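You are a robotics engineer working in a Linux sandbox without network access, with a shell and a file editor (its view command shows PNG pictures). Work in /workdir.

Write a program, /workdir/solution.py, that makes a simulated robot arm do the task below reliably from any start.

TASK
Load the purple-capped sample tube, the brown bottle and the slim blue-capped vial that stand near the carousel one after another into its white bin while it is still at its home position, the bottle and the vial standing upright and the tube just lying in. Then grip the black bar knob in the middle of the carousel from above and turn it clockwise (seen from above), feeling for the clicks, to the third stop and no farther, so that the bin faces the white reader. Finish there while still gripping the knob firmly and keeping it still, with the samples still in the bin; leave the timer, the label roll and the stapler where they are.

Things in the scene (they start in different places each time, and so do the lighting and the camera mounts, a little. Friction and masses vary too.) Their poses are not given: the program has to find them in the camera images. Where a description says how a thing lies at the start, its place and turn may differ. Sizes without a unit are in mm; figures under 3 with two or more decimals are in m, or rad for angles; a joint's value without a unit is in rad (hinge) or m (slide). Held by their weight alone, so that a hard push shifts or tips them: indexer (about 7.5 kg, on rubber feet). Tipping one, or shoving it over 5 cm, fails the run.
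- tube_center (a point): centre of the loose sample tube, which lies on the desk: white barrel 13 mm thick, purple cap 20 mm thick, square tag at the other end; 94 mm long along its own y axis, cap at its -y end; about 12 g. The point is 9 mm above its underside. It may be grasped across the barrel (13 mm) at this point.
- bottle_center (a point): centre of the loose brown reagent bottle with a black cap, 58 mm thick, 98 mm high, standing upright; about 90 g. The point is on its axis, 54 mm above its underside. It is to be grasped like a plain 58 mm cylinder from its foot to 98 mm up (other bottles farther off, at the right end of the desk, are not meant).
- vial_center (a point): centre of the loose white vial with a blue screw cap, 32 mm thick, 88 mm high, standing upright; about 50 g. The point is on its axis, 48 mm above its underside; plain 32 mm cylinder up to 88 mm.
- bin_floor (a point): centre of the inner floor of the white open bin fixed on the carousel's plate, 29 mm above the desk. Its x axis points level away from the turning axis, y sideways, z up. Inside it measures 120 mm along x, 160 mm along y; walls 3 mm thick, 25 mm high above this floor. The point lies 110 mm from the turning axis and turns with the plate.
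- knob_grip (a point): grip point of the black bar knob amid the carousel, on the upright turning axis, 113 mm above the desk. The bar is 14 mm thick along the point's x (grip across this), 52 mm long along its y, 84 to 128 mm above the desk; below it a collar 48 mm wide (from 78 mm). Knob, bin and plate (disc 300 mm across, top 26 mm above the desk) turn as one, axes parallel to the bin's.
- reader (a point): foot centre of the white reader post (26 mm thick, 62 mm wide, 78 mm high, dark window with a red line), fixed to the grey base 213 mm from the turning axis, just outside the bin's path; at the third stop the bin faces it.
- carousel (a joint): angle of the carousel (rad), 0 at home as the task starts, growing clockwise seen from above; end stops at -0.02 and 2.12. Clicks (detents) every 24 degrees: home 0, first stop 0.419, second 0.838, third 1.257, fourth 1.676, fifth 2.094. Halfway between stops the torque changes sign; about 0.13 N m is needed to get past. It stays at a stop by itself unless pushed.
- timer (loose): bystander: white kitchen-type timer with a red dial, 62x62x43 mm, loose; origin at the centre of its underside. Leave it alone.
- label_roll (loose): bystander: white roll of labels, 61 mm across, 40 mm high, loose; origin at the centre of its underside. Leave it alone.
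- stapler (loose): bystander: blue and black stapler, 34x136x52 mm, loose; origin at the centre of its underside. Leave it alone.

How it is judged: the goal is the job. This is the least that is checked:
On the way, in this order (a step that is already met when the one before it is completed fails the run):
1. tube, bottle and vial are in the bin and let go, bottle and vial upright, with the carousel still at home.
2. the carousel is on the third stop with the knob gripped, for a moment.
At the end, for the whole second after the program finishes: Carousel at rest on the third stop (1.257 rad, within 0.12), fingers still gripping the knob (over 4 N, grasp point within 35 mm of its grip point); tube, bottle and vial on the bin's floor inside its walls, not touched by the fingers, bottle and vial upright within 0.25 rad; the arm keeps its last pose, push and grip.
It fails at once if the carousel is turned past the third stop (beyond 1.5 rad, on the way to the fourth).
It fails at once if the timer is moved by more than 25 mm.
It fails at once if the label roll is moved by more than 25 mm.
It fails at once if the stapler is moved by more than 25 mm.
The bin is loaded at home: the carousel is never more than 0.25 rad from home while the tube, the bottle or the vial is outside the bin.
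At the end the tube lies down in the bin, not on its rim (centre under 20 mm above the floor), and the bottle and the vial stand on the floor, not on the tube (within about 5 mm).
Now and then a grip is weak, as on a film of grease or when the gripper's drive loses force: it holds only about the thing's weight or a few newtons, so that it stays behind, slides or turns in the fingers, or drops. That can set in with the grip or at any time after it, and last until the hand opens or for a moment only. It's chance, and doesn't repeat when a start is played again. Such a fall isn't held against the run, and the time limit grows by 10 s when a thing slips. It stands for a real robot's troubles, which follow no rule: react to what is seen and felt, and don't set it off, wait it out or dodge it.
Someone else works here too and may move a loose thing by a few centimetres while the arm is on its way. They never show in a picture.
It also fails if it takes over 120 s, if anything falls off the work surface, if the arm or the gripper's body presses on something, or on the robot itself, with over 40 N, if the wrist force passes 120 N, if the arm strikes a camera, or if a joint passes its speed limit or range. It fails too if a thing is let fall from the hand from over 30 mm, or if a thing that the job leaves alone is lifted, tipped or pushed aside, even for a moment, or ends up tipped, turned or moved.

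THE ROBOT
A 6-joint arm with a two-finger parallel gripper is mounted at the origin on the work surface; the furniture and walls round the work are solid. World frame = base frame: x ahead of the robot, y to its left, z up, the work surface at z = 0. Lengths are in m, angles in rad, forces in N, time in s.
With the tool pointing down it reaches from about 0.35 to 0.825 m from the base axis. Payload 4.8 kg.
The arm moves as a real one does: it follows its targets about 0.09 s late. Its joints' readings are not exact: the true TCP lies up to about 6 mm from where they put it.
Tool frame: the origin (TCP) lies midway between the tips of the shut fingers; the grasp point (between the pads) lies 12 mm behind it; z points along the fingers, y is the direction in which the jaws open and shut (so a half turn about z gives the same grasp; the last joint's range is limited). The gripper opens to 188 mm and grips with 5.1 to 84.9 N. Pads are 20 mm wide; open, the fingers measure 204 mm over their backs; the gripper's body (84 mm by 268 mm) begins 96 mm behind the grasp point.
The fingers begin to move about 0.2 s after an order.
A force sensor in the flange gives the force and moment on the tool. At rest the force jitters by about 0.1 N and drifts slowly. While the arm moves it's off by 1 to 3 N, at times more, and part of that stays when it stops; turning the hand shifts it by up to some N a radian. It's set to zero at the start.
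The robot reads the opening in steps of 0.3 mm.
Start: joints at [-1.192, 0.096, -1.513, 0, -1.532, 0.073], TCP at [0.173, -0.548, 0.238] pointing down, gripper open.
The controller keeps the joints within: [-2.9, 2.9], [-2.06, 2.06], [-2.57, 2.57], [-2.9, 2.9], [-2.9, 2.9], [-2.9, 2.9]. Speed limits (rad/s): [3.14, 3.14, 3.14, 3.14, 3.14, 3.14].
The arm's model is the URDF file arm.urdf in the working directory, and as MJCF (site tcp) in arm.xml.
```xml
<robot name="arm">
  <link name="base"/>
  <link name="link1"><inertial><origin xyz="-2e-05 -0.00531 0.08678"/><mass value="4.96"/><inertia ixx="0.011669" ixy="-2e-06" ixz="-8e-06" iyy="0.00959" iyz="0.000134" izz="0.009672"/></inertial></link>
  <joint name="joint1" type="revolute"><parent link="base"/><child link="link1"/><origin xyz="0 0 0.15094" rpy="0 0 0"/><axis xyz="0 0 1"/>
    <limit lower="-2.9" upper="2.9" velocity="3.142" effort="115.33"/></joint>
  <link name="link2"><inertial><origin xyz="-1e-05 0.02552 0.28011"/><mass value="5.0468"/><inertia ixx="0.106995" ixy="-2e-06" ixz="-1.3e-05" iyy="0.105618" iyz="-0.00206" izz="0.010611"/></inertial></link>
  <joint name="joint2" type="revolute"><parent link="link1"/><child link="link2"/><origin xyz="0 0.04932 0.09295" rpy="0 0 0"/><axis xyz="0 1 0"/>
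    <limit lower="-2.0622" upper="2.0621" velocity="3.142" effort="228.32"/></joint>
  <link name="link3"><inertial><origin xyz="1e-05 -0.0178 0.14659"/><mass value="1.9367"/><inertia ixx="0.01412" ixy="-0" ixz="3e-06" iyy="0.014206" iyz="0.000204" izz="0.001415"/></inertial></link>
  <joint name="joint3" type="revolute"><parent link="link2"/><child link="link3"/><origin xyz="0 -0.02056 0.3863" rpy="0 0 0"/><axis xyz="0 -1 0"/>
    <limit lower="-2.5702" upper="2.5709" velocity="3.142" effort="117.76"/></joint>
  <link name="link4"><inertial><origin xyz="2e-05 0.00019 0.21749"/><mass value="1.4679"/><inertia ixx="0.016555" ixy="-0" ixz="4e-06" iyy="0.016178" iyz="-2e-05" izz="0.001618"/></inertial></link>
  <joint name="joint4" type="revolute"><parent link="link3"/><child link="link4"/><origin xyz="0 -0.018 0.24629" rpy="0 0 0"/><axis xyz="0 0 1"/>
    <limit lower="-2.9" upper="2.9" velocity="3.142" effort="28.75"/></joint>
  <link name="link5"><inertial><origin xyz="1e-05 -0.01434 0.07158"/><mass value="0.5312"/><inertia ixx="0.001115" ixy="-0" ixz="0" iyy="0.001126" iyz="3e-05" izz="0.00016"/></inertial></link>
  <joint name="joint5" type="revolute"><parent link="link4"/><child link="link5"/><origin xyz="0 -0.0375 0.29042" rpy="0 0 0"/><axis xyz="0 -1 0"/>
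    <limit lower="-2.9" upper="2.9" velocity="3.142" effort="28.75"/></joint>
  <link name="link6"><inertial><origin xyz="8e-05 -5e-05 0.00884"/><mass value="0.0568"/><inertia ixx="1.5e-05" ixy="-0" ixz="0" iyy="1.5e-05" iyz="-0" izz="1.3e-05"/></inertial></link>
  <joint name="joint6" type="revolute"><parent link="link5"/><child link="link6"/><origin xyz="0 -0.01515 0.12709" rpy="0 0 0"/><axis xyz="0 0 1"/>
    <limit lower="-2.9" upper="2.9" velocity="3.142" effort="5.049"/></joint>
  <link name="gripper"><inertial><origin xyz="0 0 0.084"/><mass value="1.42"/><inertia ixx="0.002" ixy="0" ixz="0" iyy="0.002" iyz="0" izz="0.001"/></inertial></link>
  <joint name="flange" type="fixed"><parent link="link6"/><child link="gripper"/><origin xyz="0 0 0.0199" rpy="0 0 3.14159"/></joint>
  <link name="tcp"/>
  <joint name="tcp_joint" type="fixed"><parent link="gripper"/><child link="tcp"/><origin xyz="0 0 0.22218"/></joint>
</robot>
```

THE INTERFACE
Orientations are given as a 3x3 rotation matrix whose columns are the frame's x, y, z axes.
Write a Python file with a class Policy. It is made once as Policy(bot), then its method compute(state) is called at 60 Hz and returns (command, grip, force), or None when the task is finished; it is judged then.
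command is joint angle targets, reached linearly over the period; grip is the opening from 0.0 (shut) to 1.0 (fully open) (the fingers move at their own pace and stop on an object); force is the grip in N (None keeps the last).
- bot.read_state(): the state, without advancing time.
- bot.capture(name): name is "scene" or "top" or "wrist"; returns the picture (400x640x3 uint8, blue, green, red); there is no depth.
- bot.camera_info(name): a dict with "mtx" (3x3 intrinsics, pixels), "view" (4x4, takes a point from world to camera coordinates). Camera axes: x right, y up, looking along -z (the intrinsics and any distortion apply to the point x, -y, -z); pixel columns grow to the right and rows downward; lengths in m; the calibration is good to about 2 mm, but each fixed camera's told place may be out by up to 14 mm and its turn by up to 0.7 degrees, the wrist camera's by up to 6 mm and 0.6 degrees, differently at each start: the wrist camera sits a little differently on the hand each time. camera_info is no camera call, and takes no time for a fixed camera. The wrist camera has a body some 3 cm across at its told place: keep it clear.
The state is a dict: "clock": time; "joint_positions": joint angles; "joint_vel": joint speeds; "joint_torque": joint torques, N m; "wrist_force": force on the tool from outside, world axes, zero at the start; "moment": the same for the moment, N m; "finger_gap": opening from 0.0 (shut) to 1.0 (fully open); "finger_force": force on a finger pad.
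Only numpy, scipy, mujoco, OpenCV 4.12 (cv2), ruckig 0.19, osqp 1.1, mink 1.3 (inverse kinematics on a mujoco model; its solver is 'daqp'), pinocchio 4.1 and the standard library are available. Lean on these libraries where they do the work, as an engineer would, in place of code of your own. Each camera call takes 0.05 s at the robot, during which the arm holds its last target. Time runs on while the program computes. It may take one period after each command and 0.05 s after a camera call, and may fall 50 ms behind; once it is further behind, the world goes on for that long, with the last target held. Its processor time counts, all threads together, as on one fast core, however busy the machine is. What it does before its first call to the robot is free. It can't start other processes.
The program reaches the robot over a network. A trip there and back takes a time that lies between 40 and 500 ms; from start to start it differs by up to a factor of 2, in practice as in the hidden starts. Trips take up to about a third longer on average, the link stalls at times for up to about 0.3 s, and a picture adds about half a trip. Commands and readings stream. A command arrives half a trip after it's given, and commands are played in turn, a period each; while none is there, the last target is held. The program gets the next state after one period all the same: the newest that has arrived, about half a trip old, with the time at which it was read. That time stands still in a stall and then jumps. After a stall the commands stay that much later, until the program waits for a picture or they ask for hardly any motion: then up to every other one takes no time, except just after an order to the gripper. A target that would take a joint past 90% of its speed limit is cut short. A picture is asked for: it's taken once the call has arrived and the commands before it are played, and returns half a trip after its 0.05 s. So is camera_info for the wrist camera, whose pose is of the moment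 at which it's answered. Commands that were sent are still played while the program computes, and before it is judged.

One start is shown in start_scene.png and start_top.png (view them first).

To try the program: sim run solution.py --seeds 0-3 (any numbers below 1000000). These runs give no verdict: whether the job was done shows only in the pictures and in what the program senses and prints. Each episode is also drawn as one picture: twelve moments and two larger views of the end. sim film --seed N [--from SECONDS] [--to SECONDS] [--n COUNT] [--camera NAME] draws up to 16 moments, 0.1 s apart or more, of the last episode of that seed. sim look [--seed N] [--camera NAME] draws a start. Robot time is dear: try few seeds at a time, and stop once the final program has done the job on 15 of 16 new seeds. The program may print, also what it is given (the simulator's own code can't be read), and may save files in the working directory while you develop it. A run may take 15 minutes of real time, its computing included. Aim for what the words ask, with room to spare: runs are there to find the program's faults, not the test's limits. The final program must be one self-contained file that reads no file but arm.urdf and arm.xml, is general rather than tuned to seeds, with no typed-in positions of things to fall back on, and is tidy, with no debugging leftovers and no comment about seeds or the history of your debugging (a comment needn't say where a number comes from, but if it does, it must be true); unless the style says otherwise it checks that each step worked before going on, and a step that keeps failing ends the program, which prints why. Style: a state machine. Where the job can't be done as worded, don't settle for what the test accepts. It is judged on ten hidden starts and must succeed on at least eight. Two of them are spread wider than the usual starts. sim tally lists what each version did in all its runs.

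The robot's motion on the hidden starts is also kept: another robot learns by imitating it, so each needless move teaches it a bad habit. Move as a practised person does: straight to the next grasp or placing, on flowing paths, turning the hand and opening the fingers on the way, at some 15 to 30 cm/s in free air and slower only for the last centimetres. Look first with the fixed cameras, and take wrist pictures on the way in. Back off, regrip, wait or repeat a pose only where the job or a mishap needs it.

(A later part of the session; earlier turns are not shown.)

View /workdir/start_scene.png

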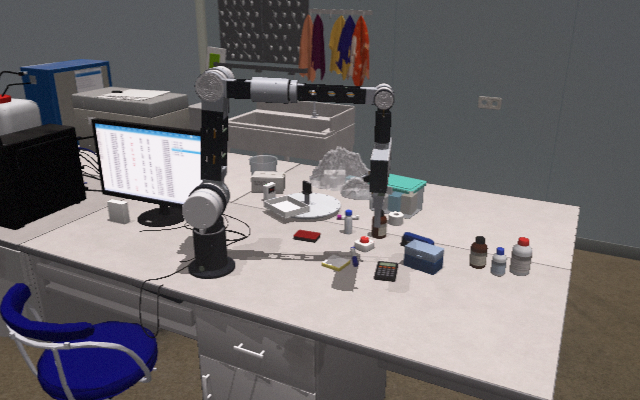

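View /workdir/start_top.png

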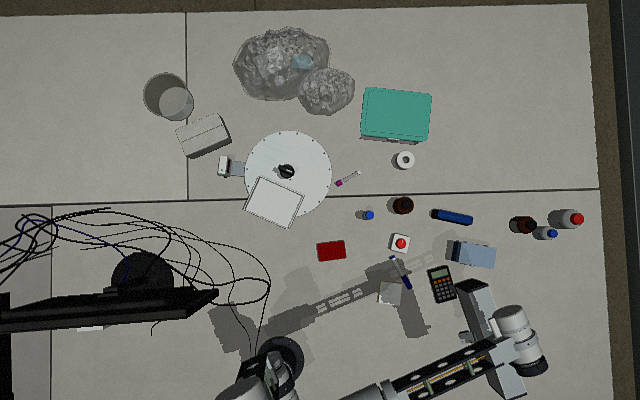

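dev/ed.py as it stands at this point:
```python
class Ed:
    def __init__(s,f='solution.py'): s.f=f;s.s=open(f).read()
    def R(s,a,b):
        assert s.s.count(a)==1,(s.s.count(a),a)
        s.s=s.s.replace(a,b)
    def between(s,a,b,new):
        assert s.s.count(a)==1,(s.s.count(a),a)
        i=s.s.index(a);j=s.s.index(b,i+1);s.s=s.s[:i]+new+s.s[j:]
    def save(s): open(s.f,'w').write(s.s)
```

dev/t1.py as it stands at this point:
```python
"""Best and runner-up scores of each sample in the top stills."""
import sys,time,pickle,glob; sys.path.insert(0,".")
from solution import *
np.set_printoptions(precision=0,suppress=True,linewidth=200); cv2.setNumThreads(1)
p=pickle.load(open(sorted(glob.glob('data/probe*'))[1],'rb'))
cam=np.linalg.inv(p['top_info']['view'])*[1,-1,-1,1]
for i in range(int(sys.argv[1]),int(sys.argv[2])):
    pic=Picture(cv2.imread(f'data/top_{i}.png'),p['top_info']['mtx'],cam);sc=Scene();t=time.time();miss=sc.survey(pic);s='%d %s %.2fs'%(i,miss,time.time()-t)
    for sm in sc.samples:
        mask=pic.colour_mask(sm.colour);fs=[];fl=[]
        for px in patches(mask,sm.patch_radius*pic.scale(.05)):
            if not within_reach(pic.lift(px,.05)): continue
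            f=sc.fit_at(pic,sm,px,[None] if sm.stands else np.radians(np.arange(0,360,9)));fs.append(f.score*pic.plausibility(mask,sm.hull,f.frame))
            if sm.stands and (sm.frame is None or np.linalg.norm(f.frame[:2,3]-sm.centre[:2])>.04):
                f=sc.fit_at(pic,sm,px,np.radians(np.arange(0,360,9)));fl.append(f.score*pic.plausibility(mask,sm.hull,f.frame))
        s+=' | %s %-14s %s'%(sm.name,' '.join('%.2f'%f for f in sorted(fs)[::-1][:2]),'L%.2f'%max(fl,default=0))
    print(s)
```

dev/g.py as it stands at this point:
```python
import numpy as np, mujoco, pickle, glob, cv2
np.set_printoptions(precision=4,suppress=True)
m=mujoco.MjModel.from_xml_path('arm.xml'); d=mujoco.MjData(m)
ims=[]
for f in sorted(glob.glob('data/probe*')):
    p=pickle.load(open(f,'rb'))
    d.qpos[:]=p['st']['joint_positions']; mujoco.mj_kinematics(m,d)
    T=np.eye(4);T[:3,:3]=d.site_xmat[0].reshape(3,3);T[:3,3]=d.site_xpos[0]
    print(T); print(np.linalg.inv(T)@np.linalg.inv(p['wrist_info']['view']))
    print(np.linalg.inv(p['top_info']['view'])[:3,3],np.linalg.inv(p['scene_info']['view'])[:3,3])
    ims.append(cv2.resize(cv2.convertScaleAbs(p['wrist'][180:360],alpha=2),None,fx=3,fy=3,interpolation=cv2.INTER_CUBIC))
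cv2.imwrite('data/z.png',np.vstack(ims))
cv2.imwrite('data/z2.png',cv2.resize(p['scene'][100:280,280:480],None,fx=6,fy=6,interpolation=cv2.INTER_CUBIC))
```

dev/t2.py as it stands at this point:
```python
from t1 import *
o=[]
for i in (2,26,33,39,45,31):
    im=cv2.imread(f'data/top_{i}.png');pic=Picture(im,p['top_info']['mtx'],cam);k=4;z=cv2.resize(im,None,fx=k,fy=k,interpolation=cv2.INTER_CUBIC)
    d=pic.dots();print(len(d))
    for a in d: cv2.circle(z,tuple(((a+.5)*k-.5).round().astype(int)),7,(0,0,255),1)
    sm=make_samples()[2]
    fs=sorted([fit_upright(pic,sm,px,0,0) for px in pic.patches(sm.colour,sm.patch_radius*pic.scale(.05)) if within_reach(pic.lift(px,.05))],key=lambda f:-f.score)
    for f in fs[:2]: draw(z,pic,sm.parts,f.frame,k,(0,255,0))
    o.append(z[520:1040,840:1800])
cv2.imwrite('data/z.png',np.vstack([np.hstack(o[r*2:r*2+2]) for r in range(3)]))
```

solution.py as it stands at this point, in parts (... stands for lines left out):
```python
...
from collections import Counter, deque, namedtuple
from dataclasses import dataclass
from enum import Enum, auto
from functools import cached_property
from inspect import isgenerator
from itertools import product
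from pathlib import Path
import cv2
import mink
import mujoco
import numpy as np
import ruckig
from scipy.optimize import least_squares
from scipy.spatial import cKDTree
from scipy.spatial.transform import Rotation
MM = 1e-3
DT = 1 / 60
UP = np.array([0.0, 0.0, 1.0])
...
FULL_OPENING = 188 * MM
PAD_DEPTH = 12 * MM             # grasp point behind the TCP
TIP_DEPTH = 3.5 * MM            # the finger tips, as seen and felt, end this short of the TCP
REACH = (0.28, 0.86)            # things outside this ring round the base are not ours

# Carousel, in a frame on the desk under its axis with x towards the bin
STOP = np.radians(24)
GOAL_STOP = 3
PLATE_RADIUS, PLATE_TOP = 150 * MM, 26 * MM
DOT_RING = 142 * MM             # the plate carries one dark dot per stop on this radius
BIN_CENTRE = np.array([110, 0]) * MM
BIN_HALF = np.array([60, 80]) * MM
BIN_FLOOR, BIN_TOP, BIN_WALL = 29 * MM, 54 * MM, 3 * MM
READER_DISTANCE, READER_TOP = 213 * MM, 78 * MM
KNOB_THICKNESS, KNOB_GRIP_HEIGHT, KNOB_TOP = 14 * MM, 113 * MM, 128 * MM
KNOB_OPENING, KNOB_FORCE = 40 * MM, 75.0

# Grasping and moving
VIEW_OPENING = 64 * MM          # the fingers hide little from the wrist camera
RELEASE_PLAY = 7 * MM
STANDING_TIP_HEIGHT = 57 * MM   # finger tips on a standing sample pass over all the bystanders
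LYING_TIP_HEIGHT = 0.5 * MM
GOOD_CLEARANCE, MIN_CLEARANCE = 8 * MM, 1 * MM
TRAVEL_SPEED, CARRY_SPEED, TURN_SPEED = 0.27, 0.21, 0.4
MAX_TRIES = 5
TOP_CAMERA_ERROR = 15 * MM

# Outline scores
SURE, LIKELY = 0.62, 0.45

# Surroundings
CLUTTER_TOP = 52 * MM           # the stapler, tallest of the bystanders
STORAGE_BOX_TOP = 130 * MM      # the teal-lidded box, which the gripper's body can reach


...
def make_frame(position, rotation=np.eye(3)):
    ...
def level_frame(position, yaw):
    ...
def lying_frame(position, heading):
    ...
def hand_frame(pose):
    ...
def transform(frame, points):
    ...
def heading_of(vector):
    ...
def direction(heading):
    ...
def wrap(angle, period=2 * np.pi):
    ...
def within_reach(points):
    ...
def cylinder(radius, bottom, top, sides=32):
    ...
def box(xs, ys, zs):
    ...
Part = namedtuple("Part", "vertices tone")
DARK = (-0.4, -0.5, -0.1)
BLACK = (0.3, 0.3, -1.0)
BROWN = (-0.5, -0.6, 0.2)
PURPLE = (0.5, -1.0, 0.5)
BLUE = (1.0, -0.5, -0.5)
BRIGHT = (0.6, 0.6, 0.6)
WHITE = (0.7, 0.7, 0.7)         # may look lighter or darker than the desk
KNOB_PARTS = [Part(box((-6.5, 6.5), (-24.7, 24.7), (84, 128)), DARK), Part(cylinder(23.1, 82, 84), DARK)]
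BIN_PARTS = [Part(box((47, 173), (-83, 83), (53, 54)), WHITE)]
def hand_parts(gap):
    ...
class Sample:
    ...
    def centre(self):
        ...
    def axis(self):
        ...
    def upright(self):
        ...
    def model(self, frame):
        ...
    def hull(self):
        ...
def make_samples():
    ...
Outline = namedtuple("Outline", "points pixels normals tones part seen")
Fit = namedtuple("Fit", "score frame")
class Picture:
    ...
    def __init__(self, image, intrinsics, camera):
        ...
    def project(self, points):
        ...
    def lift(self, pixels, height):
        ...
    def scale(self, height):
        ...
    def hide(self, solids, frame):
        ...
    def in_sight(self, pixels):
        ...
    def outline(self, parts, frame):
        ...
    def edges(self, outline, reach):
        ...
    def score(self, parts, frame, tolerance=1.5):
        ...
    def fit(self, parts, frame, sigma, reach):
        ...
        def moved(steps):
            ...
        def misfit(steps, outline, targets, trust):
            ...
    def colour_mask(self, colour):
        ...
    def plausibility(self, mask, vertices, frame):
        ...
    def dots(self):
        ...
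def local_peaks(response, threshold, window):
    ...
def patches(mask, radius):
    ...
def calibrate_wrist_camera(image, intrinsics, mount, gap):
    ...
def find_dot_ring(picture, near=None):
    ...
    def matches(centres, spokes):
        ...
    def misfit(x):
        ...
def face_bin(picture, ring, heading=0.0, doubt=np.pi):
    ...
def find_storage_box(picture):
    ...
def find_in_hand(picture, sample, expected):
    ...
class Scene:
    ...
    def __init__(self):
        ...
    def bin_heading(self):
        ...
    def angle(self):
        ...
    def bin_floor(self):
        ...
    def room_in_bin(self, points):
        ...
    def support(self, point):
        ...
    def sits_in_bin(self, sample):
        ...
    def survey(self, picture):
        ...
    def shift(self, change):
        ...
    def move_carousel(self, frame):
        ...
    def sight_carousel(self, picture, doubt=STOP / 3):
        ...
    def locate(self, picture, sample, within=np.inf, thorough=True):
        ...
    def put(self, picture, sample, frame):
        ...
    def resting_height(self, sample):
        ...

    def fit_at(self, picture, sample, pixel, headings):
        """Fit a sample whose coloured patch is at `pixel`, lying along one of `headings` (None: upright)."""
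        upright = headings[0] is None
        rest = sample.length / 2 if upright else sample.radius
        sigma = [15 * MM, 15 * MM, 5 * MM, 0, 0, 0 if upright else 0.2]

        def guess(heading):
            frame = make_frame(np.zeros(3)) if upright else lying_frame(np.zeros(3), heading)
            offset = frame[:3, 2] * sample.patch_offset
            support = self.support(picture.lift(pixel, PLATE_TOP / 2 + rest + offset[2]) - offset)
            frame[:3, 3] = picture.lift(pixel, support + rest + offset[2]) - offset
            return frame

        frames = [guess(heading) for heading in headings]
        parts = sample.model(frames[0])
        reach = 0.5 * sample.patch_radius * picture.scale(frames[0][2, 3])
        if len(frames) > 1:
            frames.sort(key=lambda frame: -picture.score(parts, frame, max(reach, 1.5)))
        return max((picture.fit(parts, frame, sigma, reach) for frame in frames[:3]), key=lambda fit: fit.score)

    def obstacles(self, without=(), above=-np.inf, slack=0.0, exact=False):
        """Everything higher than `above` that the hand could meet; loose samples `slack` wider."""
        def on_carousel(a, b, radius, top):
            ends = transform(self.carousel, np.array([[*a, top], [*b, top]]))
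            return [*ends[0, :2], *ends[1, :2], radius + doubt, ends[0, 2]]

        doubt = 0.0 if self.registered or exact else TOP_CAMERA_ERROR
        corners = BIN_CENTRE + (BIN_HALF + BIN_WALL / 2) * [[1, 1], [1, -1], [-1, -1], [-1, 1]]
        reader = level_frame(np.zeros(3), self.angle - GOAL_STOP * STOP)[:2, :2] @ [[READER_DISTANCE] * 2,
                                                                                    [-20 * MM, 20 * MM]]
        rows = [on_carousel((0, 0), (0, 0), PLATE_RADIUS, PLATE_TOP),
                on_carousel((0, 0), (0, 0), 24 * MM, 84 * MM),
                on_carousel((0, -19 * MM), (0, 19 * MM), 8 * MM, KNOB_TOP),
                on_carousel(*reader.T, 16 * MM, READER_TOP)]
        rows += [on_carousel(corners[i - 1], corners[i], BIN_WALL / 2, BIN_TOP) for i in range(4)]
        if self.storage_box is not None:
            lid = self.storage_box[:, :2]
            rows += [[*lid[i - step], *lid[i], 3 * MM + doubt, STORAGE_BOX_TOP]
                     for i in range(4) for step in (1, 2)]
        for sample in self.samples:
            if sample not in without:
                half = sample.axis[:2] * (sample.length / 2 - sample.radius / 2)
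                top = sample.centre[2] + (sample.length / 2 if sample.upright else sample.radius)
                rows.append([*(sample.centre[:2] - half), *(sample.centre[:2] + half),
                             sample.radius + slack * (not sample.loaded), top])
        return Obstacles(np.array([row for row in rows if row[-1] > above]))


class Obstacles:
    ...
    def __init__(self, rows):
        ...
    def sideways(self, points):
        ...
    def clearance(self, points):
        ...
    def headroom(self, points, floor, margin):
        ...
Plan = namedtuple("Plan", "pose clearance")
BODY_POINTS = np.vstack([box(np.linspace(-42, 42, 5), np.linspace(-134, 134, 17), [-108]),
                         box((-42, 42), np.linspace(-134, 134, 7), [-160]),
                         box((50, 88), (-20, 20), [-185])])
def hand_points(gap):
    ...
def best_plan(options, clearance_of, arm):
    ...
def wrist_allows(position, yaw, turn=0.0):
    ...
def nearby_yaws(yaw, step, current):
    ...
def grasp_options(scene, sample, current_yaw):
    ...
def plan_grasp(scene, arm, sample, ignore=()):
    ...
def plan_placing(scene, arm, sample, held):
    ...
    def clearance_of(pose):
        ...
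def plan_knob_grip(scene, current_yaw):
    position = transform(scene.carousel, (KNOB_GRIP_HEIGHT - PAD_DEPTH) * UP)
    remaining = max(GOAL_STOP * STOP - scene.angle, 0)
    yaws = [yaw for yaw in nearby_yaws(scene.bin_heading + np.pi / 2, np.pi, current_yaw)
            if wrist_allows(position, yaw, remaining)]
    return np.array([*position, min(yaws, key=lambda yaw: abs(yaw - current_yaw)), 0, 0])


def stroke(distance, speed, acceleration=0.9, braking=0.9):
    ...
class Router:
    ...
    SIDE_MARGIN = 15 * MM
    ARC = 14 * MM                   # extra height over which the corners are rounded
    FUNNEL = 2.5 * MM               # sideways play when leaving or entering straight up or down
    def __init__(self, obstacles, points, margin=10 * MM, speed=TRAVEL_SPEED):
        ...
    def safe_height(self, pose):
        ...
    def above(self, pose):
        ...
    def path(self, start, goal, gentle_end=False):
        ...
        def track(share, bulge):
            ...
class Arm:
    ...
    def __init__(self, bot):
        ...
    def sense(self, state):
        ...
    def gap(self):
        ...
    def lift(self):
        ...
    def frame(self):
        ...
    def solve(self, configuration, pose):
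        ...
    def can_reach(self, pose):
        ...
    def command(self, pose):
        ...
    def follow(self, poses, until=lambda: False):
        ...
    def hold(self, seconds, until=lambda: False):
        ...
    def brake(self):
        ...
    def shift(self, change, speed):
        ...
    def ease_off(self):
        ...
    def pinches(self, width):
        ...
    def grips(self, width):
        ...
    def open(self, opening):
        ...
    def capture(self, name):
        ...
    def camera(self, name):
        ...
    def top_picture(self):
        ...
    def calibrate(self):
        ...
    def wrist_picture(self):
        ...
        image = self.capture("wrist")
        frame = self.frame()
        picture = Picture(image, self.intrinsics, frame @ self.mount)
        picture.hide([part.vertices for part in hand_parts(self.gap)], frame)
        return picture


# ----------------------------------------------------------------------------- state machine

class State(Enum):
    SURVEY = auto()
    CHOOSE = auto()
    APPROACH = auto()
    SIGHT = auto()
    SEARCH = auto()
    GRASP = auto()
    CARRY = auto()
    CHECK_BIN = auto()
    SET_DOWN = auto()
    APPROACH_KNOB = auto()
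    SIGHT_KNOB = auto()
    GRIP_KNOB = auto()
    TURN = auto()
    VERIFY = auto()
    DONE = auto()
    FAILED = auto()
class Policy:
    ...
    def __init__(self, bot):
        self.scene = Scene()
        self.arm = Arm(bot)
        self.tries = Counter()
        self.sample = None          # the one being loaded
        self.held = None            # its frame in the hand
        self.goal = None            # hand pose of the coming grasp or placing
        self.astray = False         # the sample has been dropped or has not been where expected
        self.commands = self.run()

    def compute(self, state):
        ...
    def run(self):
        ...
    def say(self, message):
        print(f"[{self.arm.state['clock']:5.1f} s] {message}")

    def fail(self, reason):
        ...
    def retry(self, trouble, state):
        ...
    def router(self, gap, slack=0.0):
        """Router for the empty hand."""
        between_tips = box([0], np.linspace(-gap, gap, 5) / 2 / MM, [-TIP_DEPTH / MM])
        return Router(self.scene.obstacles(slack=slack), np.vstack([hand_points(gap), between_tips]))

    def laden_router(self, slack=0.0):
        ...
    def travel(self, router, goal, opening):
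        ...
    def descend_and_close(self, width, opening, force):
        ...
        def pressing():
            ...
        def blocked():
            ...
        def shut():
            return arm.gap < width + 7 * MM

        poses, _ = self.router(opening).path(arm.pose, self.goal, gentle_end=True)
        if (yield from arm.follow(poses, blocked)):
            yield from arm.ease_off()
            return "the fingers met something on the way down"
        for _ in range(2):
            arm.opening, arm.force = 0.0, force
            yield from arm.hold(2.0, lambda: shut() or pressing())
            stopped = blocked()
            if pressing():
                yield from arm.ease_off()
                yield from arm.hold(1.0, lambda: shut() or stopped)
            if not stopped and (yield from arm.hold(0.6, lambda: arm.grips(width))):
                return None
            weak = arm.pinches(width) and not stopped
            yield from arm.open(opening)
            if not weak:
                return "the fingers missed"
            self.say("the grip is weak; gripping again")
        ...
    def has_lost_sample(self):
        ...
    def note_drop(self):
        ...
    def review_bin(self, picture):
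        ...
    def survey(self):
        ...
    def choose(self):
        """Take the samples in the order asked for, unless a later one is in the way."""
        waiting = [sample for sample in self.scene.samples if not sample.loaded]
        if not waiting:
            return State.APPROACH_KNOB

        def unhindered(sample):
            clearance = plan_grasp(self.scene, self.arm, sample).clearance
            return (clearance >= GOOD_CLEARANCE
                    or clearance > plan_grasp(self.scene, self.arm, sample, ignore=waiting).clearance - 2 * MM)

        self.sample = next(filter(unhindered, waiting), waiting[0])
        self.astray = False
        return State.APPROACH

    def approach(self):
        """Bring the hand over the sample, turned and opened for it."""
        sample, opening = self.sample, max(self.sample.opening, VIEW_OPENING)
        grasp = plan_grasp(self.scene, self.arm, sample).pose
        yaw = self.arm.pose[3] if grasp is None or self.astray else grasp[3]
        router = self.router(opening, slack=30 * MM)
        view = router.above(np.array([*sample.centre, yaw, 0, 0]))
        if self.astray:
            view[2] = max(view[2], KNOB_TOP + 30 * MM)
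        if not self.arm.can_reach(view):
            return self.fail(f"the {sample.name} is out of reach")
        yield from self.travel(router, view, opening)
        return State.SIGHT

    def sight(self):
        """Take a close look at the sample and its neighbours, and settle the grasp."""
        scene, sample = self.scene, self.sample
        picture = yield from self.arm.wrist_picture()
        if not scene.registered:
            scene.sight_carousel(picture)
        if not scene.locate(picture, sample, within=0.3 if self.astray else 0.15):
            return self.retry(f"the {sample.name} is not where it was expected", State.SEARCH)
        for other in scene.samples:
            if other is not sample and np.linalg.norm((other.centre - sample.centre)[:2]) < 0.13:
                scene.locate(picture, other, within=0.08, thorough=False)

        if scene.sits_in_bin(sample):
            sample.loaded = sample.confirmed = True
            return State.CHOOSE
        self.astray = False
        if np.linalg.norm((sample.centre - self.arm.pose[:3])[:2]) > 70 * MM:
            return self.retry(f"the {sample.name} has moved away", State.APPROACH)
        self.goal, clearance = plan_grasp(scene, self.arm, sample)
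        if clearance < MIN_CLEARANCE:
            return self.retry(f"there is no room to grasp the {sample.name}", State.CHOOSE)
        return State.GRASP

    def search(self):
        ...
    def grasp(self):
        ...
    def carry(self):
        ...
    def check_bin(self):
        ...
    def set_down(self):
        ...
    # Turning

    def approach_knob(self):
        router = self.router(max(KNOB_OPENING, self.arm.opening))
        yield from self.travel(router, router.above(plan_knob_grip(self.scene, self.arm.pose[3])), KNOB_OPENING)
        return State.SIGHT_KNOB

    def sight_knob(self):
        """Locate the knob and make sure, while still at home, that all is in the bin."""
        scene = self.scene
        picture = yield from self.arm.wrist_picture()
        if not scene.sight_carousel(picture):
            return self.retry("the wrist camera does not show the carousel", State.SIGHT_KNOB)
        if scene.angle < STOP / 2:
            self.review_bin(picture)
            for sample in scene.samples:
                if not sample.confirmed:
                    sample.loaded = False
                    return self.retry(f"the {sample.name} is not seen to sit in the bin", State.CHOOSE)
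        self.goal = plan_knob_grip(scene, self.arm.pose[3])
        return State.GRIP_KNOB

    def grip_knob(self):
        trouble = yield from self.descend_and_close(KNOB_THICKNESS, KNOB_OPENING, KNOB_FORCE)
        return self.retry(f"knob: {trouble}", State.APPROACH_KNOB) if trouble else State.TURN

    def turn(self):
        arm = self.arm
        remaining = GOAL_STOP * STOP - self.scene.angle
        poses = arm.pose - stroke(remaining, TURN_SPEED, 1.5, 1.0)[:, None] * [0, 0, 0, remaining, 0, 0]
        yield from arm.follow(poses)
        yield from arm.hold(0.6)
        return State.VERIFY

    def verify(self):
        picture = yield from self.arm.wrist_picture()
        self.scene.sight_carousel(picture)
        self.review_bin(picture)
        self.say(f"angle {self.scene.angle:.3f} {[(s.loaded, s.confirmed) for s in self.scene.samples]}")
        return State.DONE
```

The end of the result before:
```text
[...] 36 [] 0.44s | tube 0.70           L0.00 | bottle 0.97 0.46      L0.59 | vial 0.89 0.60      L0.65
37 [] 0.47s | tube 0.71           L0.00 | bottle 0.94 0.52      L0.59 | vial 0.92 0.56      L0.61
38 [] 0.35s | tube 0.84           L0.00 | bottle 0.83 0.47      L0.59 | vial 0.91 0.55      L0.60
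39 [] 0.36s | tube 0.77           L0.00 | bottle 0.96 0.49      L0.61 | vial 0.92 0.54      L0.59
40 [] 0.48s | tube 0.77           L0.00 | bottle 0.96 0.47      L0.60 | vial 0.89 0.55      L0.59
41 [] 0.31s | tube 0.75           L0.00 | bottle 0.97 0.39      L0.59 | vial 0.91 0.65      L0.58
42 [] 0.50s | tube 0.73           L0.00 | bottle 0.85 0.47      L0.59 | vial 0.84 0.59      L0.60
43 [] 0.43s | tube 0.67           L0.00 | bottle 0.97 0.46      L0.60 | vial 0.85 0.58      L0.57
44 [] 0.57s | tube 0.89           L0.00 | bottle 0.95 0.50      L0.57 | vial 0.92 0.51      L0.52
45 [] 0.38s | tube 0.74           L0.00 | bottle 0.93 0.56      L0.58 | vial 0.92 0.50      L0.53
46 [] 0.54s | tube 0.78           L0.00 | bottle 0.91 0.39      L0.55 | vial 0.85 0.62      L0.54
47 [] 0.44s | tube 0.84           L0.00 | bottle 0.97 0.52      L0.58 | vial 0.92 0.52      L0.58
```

```bash
cd /workdir && cat > dev/t4.py <<'E'
import sys,time,pickle,glob; sys.path.insert(0,".")
from solution import *
cv2.setNumThreads(1)
p=pickle.load(open(sorted(glob.glob('data/probe*'))[1],'rb'))
cam=np.linalg.inv(p['top_info']['view'])*[1,-1,-1,1];o=[]
for i in map(int,sys.argv[1:]):
    im=cv2.imread(f'data/top_{i}.png');pic=Picture(im,p['top_info']['mtx'],cam);sc=Scene();sc.survey(pic);k=2.5;z=cv2.resize(im,None,fx=k,fy=k,interpolation=cv2.INTER_CUBIC)
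    for sm in sc.samples[1:]:
        mask=pic.colour_mask(sm.colour)
        for px in patches(mask,sm.patch_radius*pic.scale(.05)):
            if not within_reach(pic.lift(px,.05)): continue
            for h,col in(([None],(0,255,0)),(np.radians(np.arange(0,360,9)),(0,0,255))):
                f=sc.fit_at(pic,sm,px,h);s=f.score*pic.plausibility(mask,sm.hull,f.frame)
                if s>.4 or h[0] is None and s>.3:
                    for a in pic.outline(sm.model(f.frame),f.frame).pixels: x,y=((a+.5)*k-.5).round().astype(int);z[y,x]=col
                    cv2.putText(z,'%s%.2f/%.2f'%(sm.name[0],s,f.score),(int(px[0]*k)+25,int(px[1]*k)+(0 if h[0] is None else 14)),0,.45,col)
    o.append(z[150:800,350:1300])
cv2.imwrite('data/z.png',np.vstack([np.hstack(o[r:r+2]) for r in range(0,len(o),2)]))
E
python dev/t4.py 28 20 35 41
```

View /workdir/data/z.png

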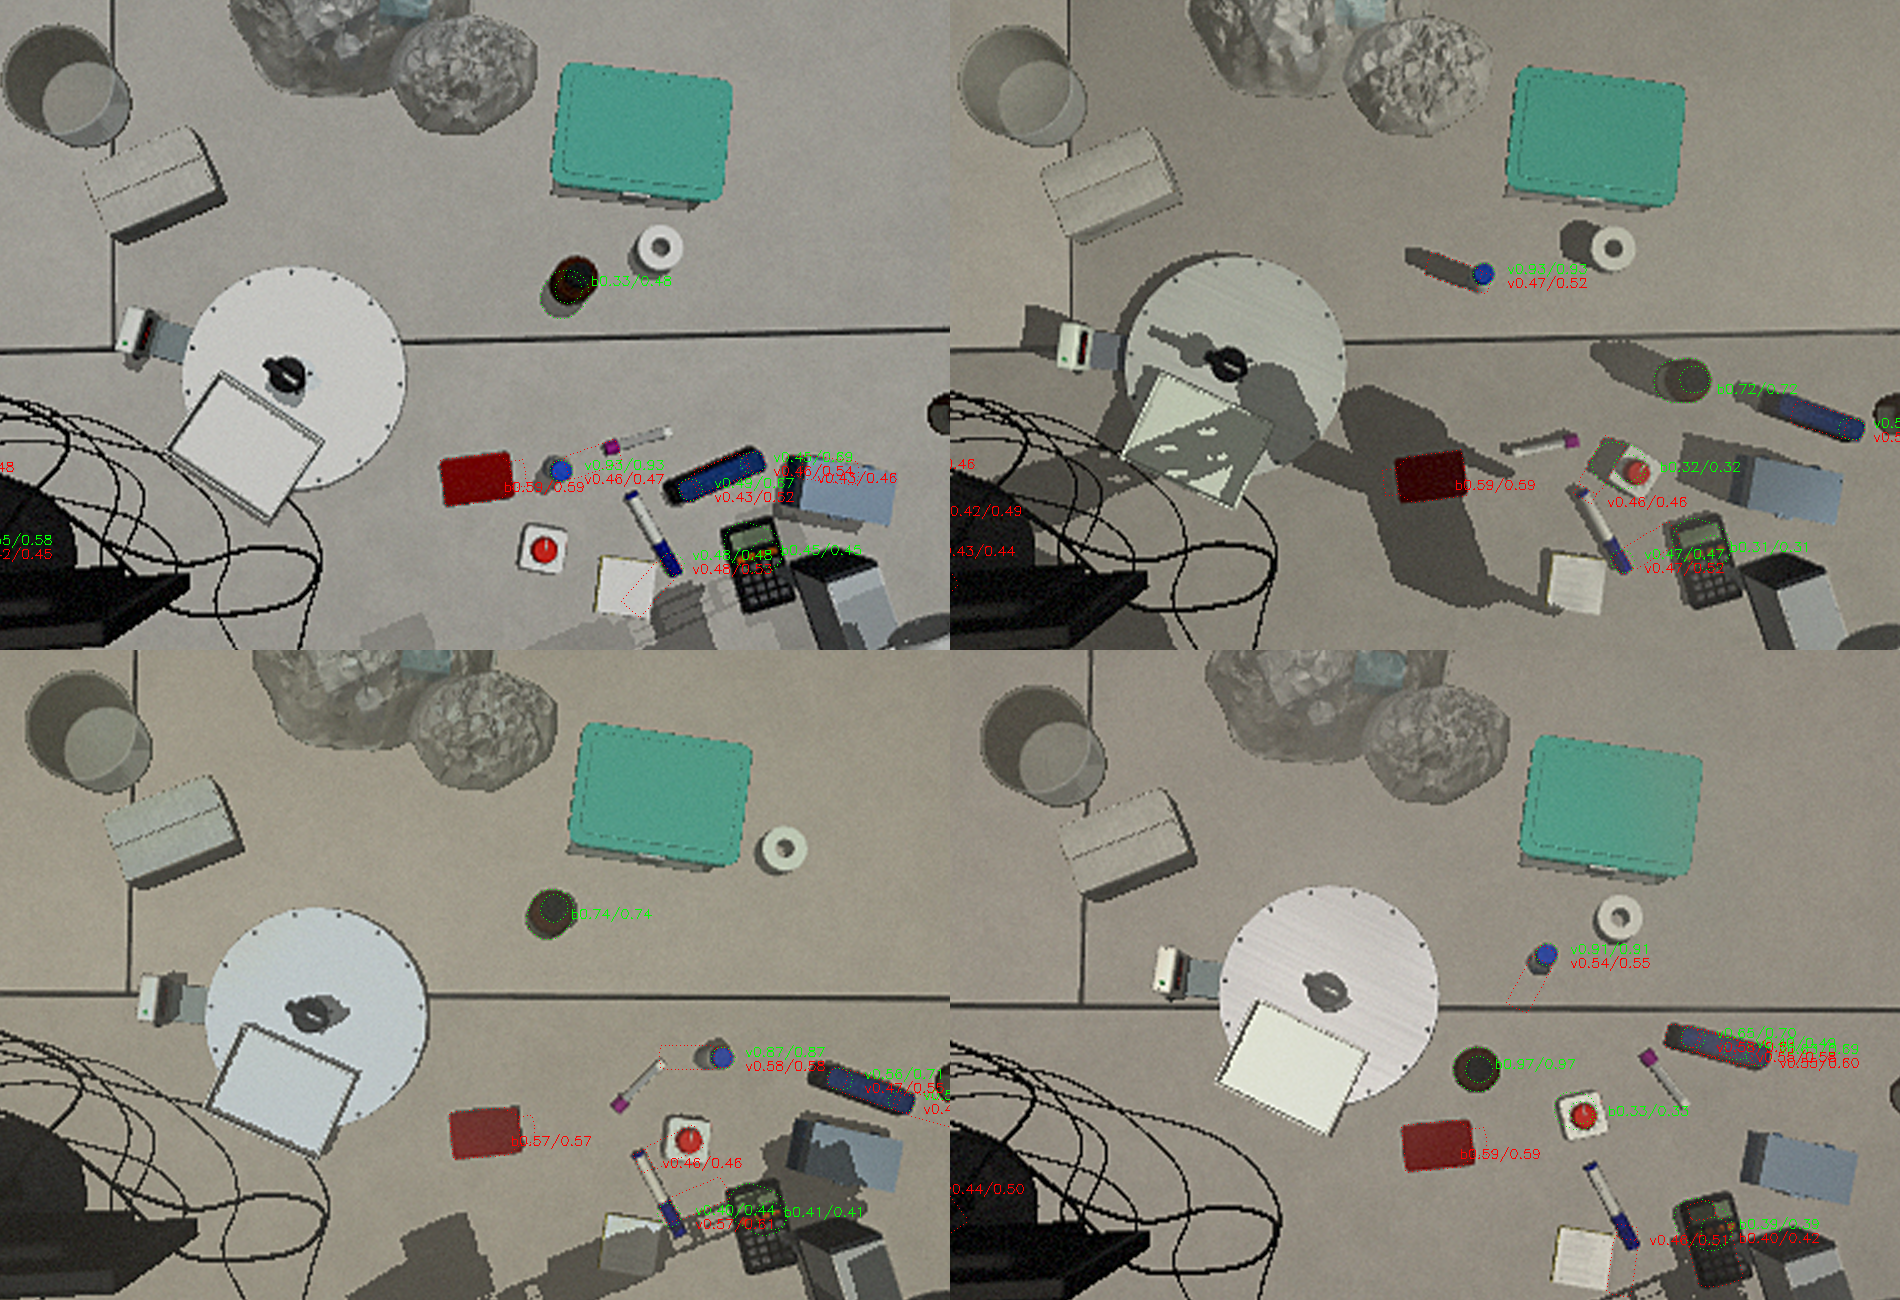

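```bash
cd /workdir && python - <<'E'
import sys; sys.path.insert(0,'dev')
from ed import Ed
e=Ed()
e.between("        def guess(heading):","    def obstacles(",'''        def guess(heading, pixel):
            frame = make_frame(np.zeros(3)) if upright else lying_frame(np.zeros(3), heading)
            offset = frame[:3, 2] * sample.patch_offset
            support = self.support(picture.lift(pixel, PLATE_TOP / 2 + rest + offset[2]) - offset)
            frame[:3, 3] = picture.lift(pixel, support + rest + offset[2]) - offset
            return frame

        reach = 0.5 * sample.patch_radius * picture.scale(PLATE_TOP / 2 + rest)
        nudges = (0, -reach, reach) if len(headings) == 1 else (0,)
        frames = [guess(heading, pixel + [x, y]) for heading, x, y in product(headings, nudges, nudges)]
        parts = sample.model(frames[0])
        frames.sort(key=lambda frame: -picture.score(parts, frame, max(reach, 1.5)))
        best = Fit(-1.0, None)
        for frame in frames[:3]:
            best = max(best, picture.fit(parts, frame, sigma, reach), key=lambda fit: fit.score)
            if best.score > SURE:
                break
        return best

''')
e.R("SURE, LIKELY = 0.62, 0.45","SURE, LIKELY = 0.72, 0.45")
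e.R("""            print(f"[{""" if False else """        self.astray = False
        if np.linalg.norm((sample.centre - self.arm.pose[:3])[:2]) > 70 * MM:""","""        self.astray = False
        if np.linalg.norm((sample.centre - self.arm.pose[:3])[:2]) > 70 * MM:""")
e.R("""            return self.retry(f"there is no room to grasp the {sample.name}", State.CHOOSE)
""","""            return self.retry(f"there is no room to grasp the {sample.name}", State.CHOOSE)
        if not sample.upright:      # the surface may be lower than the readings put it
            self.goal[2] -= 2 * MM * self.tries[f"{sample.name}: {MISSED}"]
""")
e.R("""                return "the fingers missed"
""","""                return MISSED
""")
e.R("""class State(Enum):""","""MISSED = "the fingers missed"


class State(Enum):""")
e.R("""        router = self.router(opening, slack=30 * MM)
        view = router.above""","""        router = self.router(opening, slack=30 * MM)
        view = router.above""")
e.R("""        \"\"\"Router for the empty hand.\"\"\"
""","""        \"\"\"Router for the empty hand, whose fingers go to `gap` on the way.\"\"\"
        gap = max(gap, min(self.arm.opening, 90 * MM))
""")
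e.R("router = self.router(max(KNOB_OPENING, self.arm.opening))","router = self.router(KNOB_OPENING)")
e.between("    def sight_knob(self):","    def grip_knob",'''    def sight_knob(self):
        """Locate the knob and make sure, while still at home, that all is in the bin."""
        scene = self.scene
        picture = yield from self.arm.wrist_picture()
        if not scene.sight_carousel(picture, doubt=2.5 * STOP):
            return self.retry("the wrist camera does not show the carousel", State.SIGHT_KNOB)
        if scene.angle < STOP / 2:
            self.review_bin(picture)
            for sample in scene.samples:
                if not sample.confirmed:
                    sample.loaded = False
                    return self.retry(f"the {sample.name} is not seen to sit in the bin", State.CHOOSE)
        self.goal = plan_knob_grip(scene, self.arm.pose[3])
        return State.GRIP_KNOB

''')
i=e.s.index("    def turn(self):")
e.s=e.s[:i]+'''    def turn(self):
        """Turn to the goal stop, feeling the clicks go by and minding the grip."""
        scene, arm = self.scene, self.arm
        start = scene.angle
        readings = {}

        def hand_angle():
            return start + wrap(first_yaw - heading_of(arm.frame()[:3, 0]))

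        def slipping():
            readings[arm.state["clock"]] = hand_angle(), arm.state["joint_vel"][5], arm.state["moment"][2]
            return not arm.grips(KNOB_THICKNESS)

        def arrived():
            return slipping() or abs(hand_angle() - GOAL_ANGLE) < 0.01

        first_yaw = arm.pose[3]
        turn = np.array([0, 0, 0, start - GOAL_ANGLE, 0, 0])
        if (yield from arm.follow(arm.pose + stroke(abs(turn[3]), TURN_SPEED, 1.5, 1.0)[:, None] * turn, slipping)):
            yield from arm.brake()
        else:
            yield from arm.hold(1.5, arrived)
        scene.move_carousel(level_frame(scene.carousel[:3, 3], scene.home - hand_angle()))
        if slipping():
            return (yield from self.release_knob("the grip on the knob gave way"))
        clicks = feel_clicks(readings)
        if not all(clicks.values()):
            return (yield from self.release_knob("a click was not felt"))
        self.say(f"felt the clicks into stops {list(clicks)}")
        return State.VERIFY

    def release_knob(self, trouble):
        yield from self.arm.open(VIEW_OPENING)
        return self.retry(trouble, State.APPROACH_KNOB)

    def verify(self):
        """With the knob still gripped, see that the carousel is on its stop and the bin in order."""
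        scene, arm = self.scene, self.arm
        picture = yield from arm.wrist_picture()
        seen = scene.sight_carousel(picture, doubt=STOP / 2)
        self.review_bin(picture)
        for sample in scene.samples:
            if not sample.loaded:
                return self.fail(f"the {sample.name} no longer sits in the bin, which is away from home")
        if not arm.grips(KNOB_THICKNESS):
            return (yield from self.release_knob("the grip on the knob gave way"))
        if abs(scene.angle - GOAL_ANGLE) > 0.05:
            return self.retry("the carousel is off its stop", State.TURN)
        self.say(f"done: the carousel is {'seen' if seen else 'felt'} to be at {scene.angle:.2f} rad")
        return State.DONE
'''
e.R("GOAL_STOP = 3\n","GOAL_ANGLE = 3 * STOP\n")
e.s=e.s.replace("GOAL_STOP * STOP","GOAL_ANGLE")
e.R("""# ----------------------------------------------------------------------------- state machine
""",'''def feel_clicks(readings):
    """For each stop turned into from the one before, whether its click was felt.

    `readings` maps times to the carousel's angle, its speed and the torque against it. Once the
    drag is taken out, a click is a torque that resists up to halfway and helps from there on.
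    """
    times = np.array(list(readings))
    angle, speed, torque = np.array(list(readings.values())).T
    stops = [stop for stop in (1, 2, 3) if angle[0] < (stop - 0.8) * STOP]
    if not stops:
        return {}
    phase = 2 * np.pi * angle / STOP
    terms = np.column_stack([np.ones_like(speed), speed, np.gradient(speed, times), np.sin(phase), np.cos(phase)])
    moving = speed > TURN_SPEED / 4
    detent = torque - terms[:, :3] @ np.linalg.lstsq(terms[moving], torque[moving])[0][:3]

    def level(low, high):
        stretch = detent[moving & (angle > low * STOP) & (angle < high * STOP)]
        return np.median(stretch) if len(stretch) else 0.0

    return {stop: level(stop - 0.85, stop - 0.45) - level(stop - 0.35, stop + 0.05) > CLICK_TORQUE for stop in stops}


# ----------------------------------------------------------------------------- state machine
''')
e.R("KNOB_OPENING, KNOB_FORCE = 40 * MM, 75.0\n","KNOB_OPENING, KNOB_FORCE = 40 * MM, 75.0\nCLICK_TORQUE = 0.04             # N m, the least fall in torque that counts as a click\n")
e.save()
E
python -c "import numpy; print(numpy.__version__)"
(for a in 0 12 24 36; do python dev/t1.py $a $((a+12)) > data/t$a.txt & done; wait); cat data/t0.txt data/t12.txt data/t24.txt data/t36.txt | awk '{print $1,$2,$3,$6, $10,$11,$15,$16}' | column -c 200
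```

```text
2.3.5
bash: column: command not found
```

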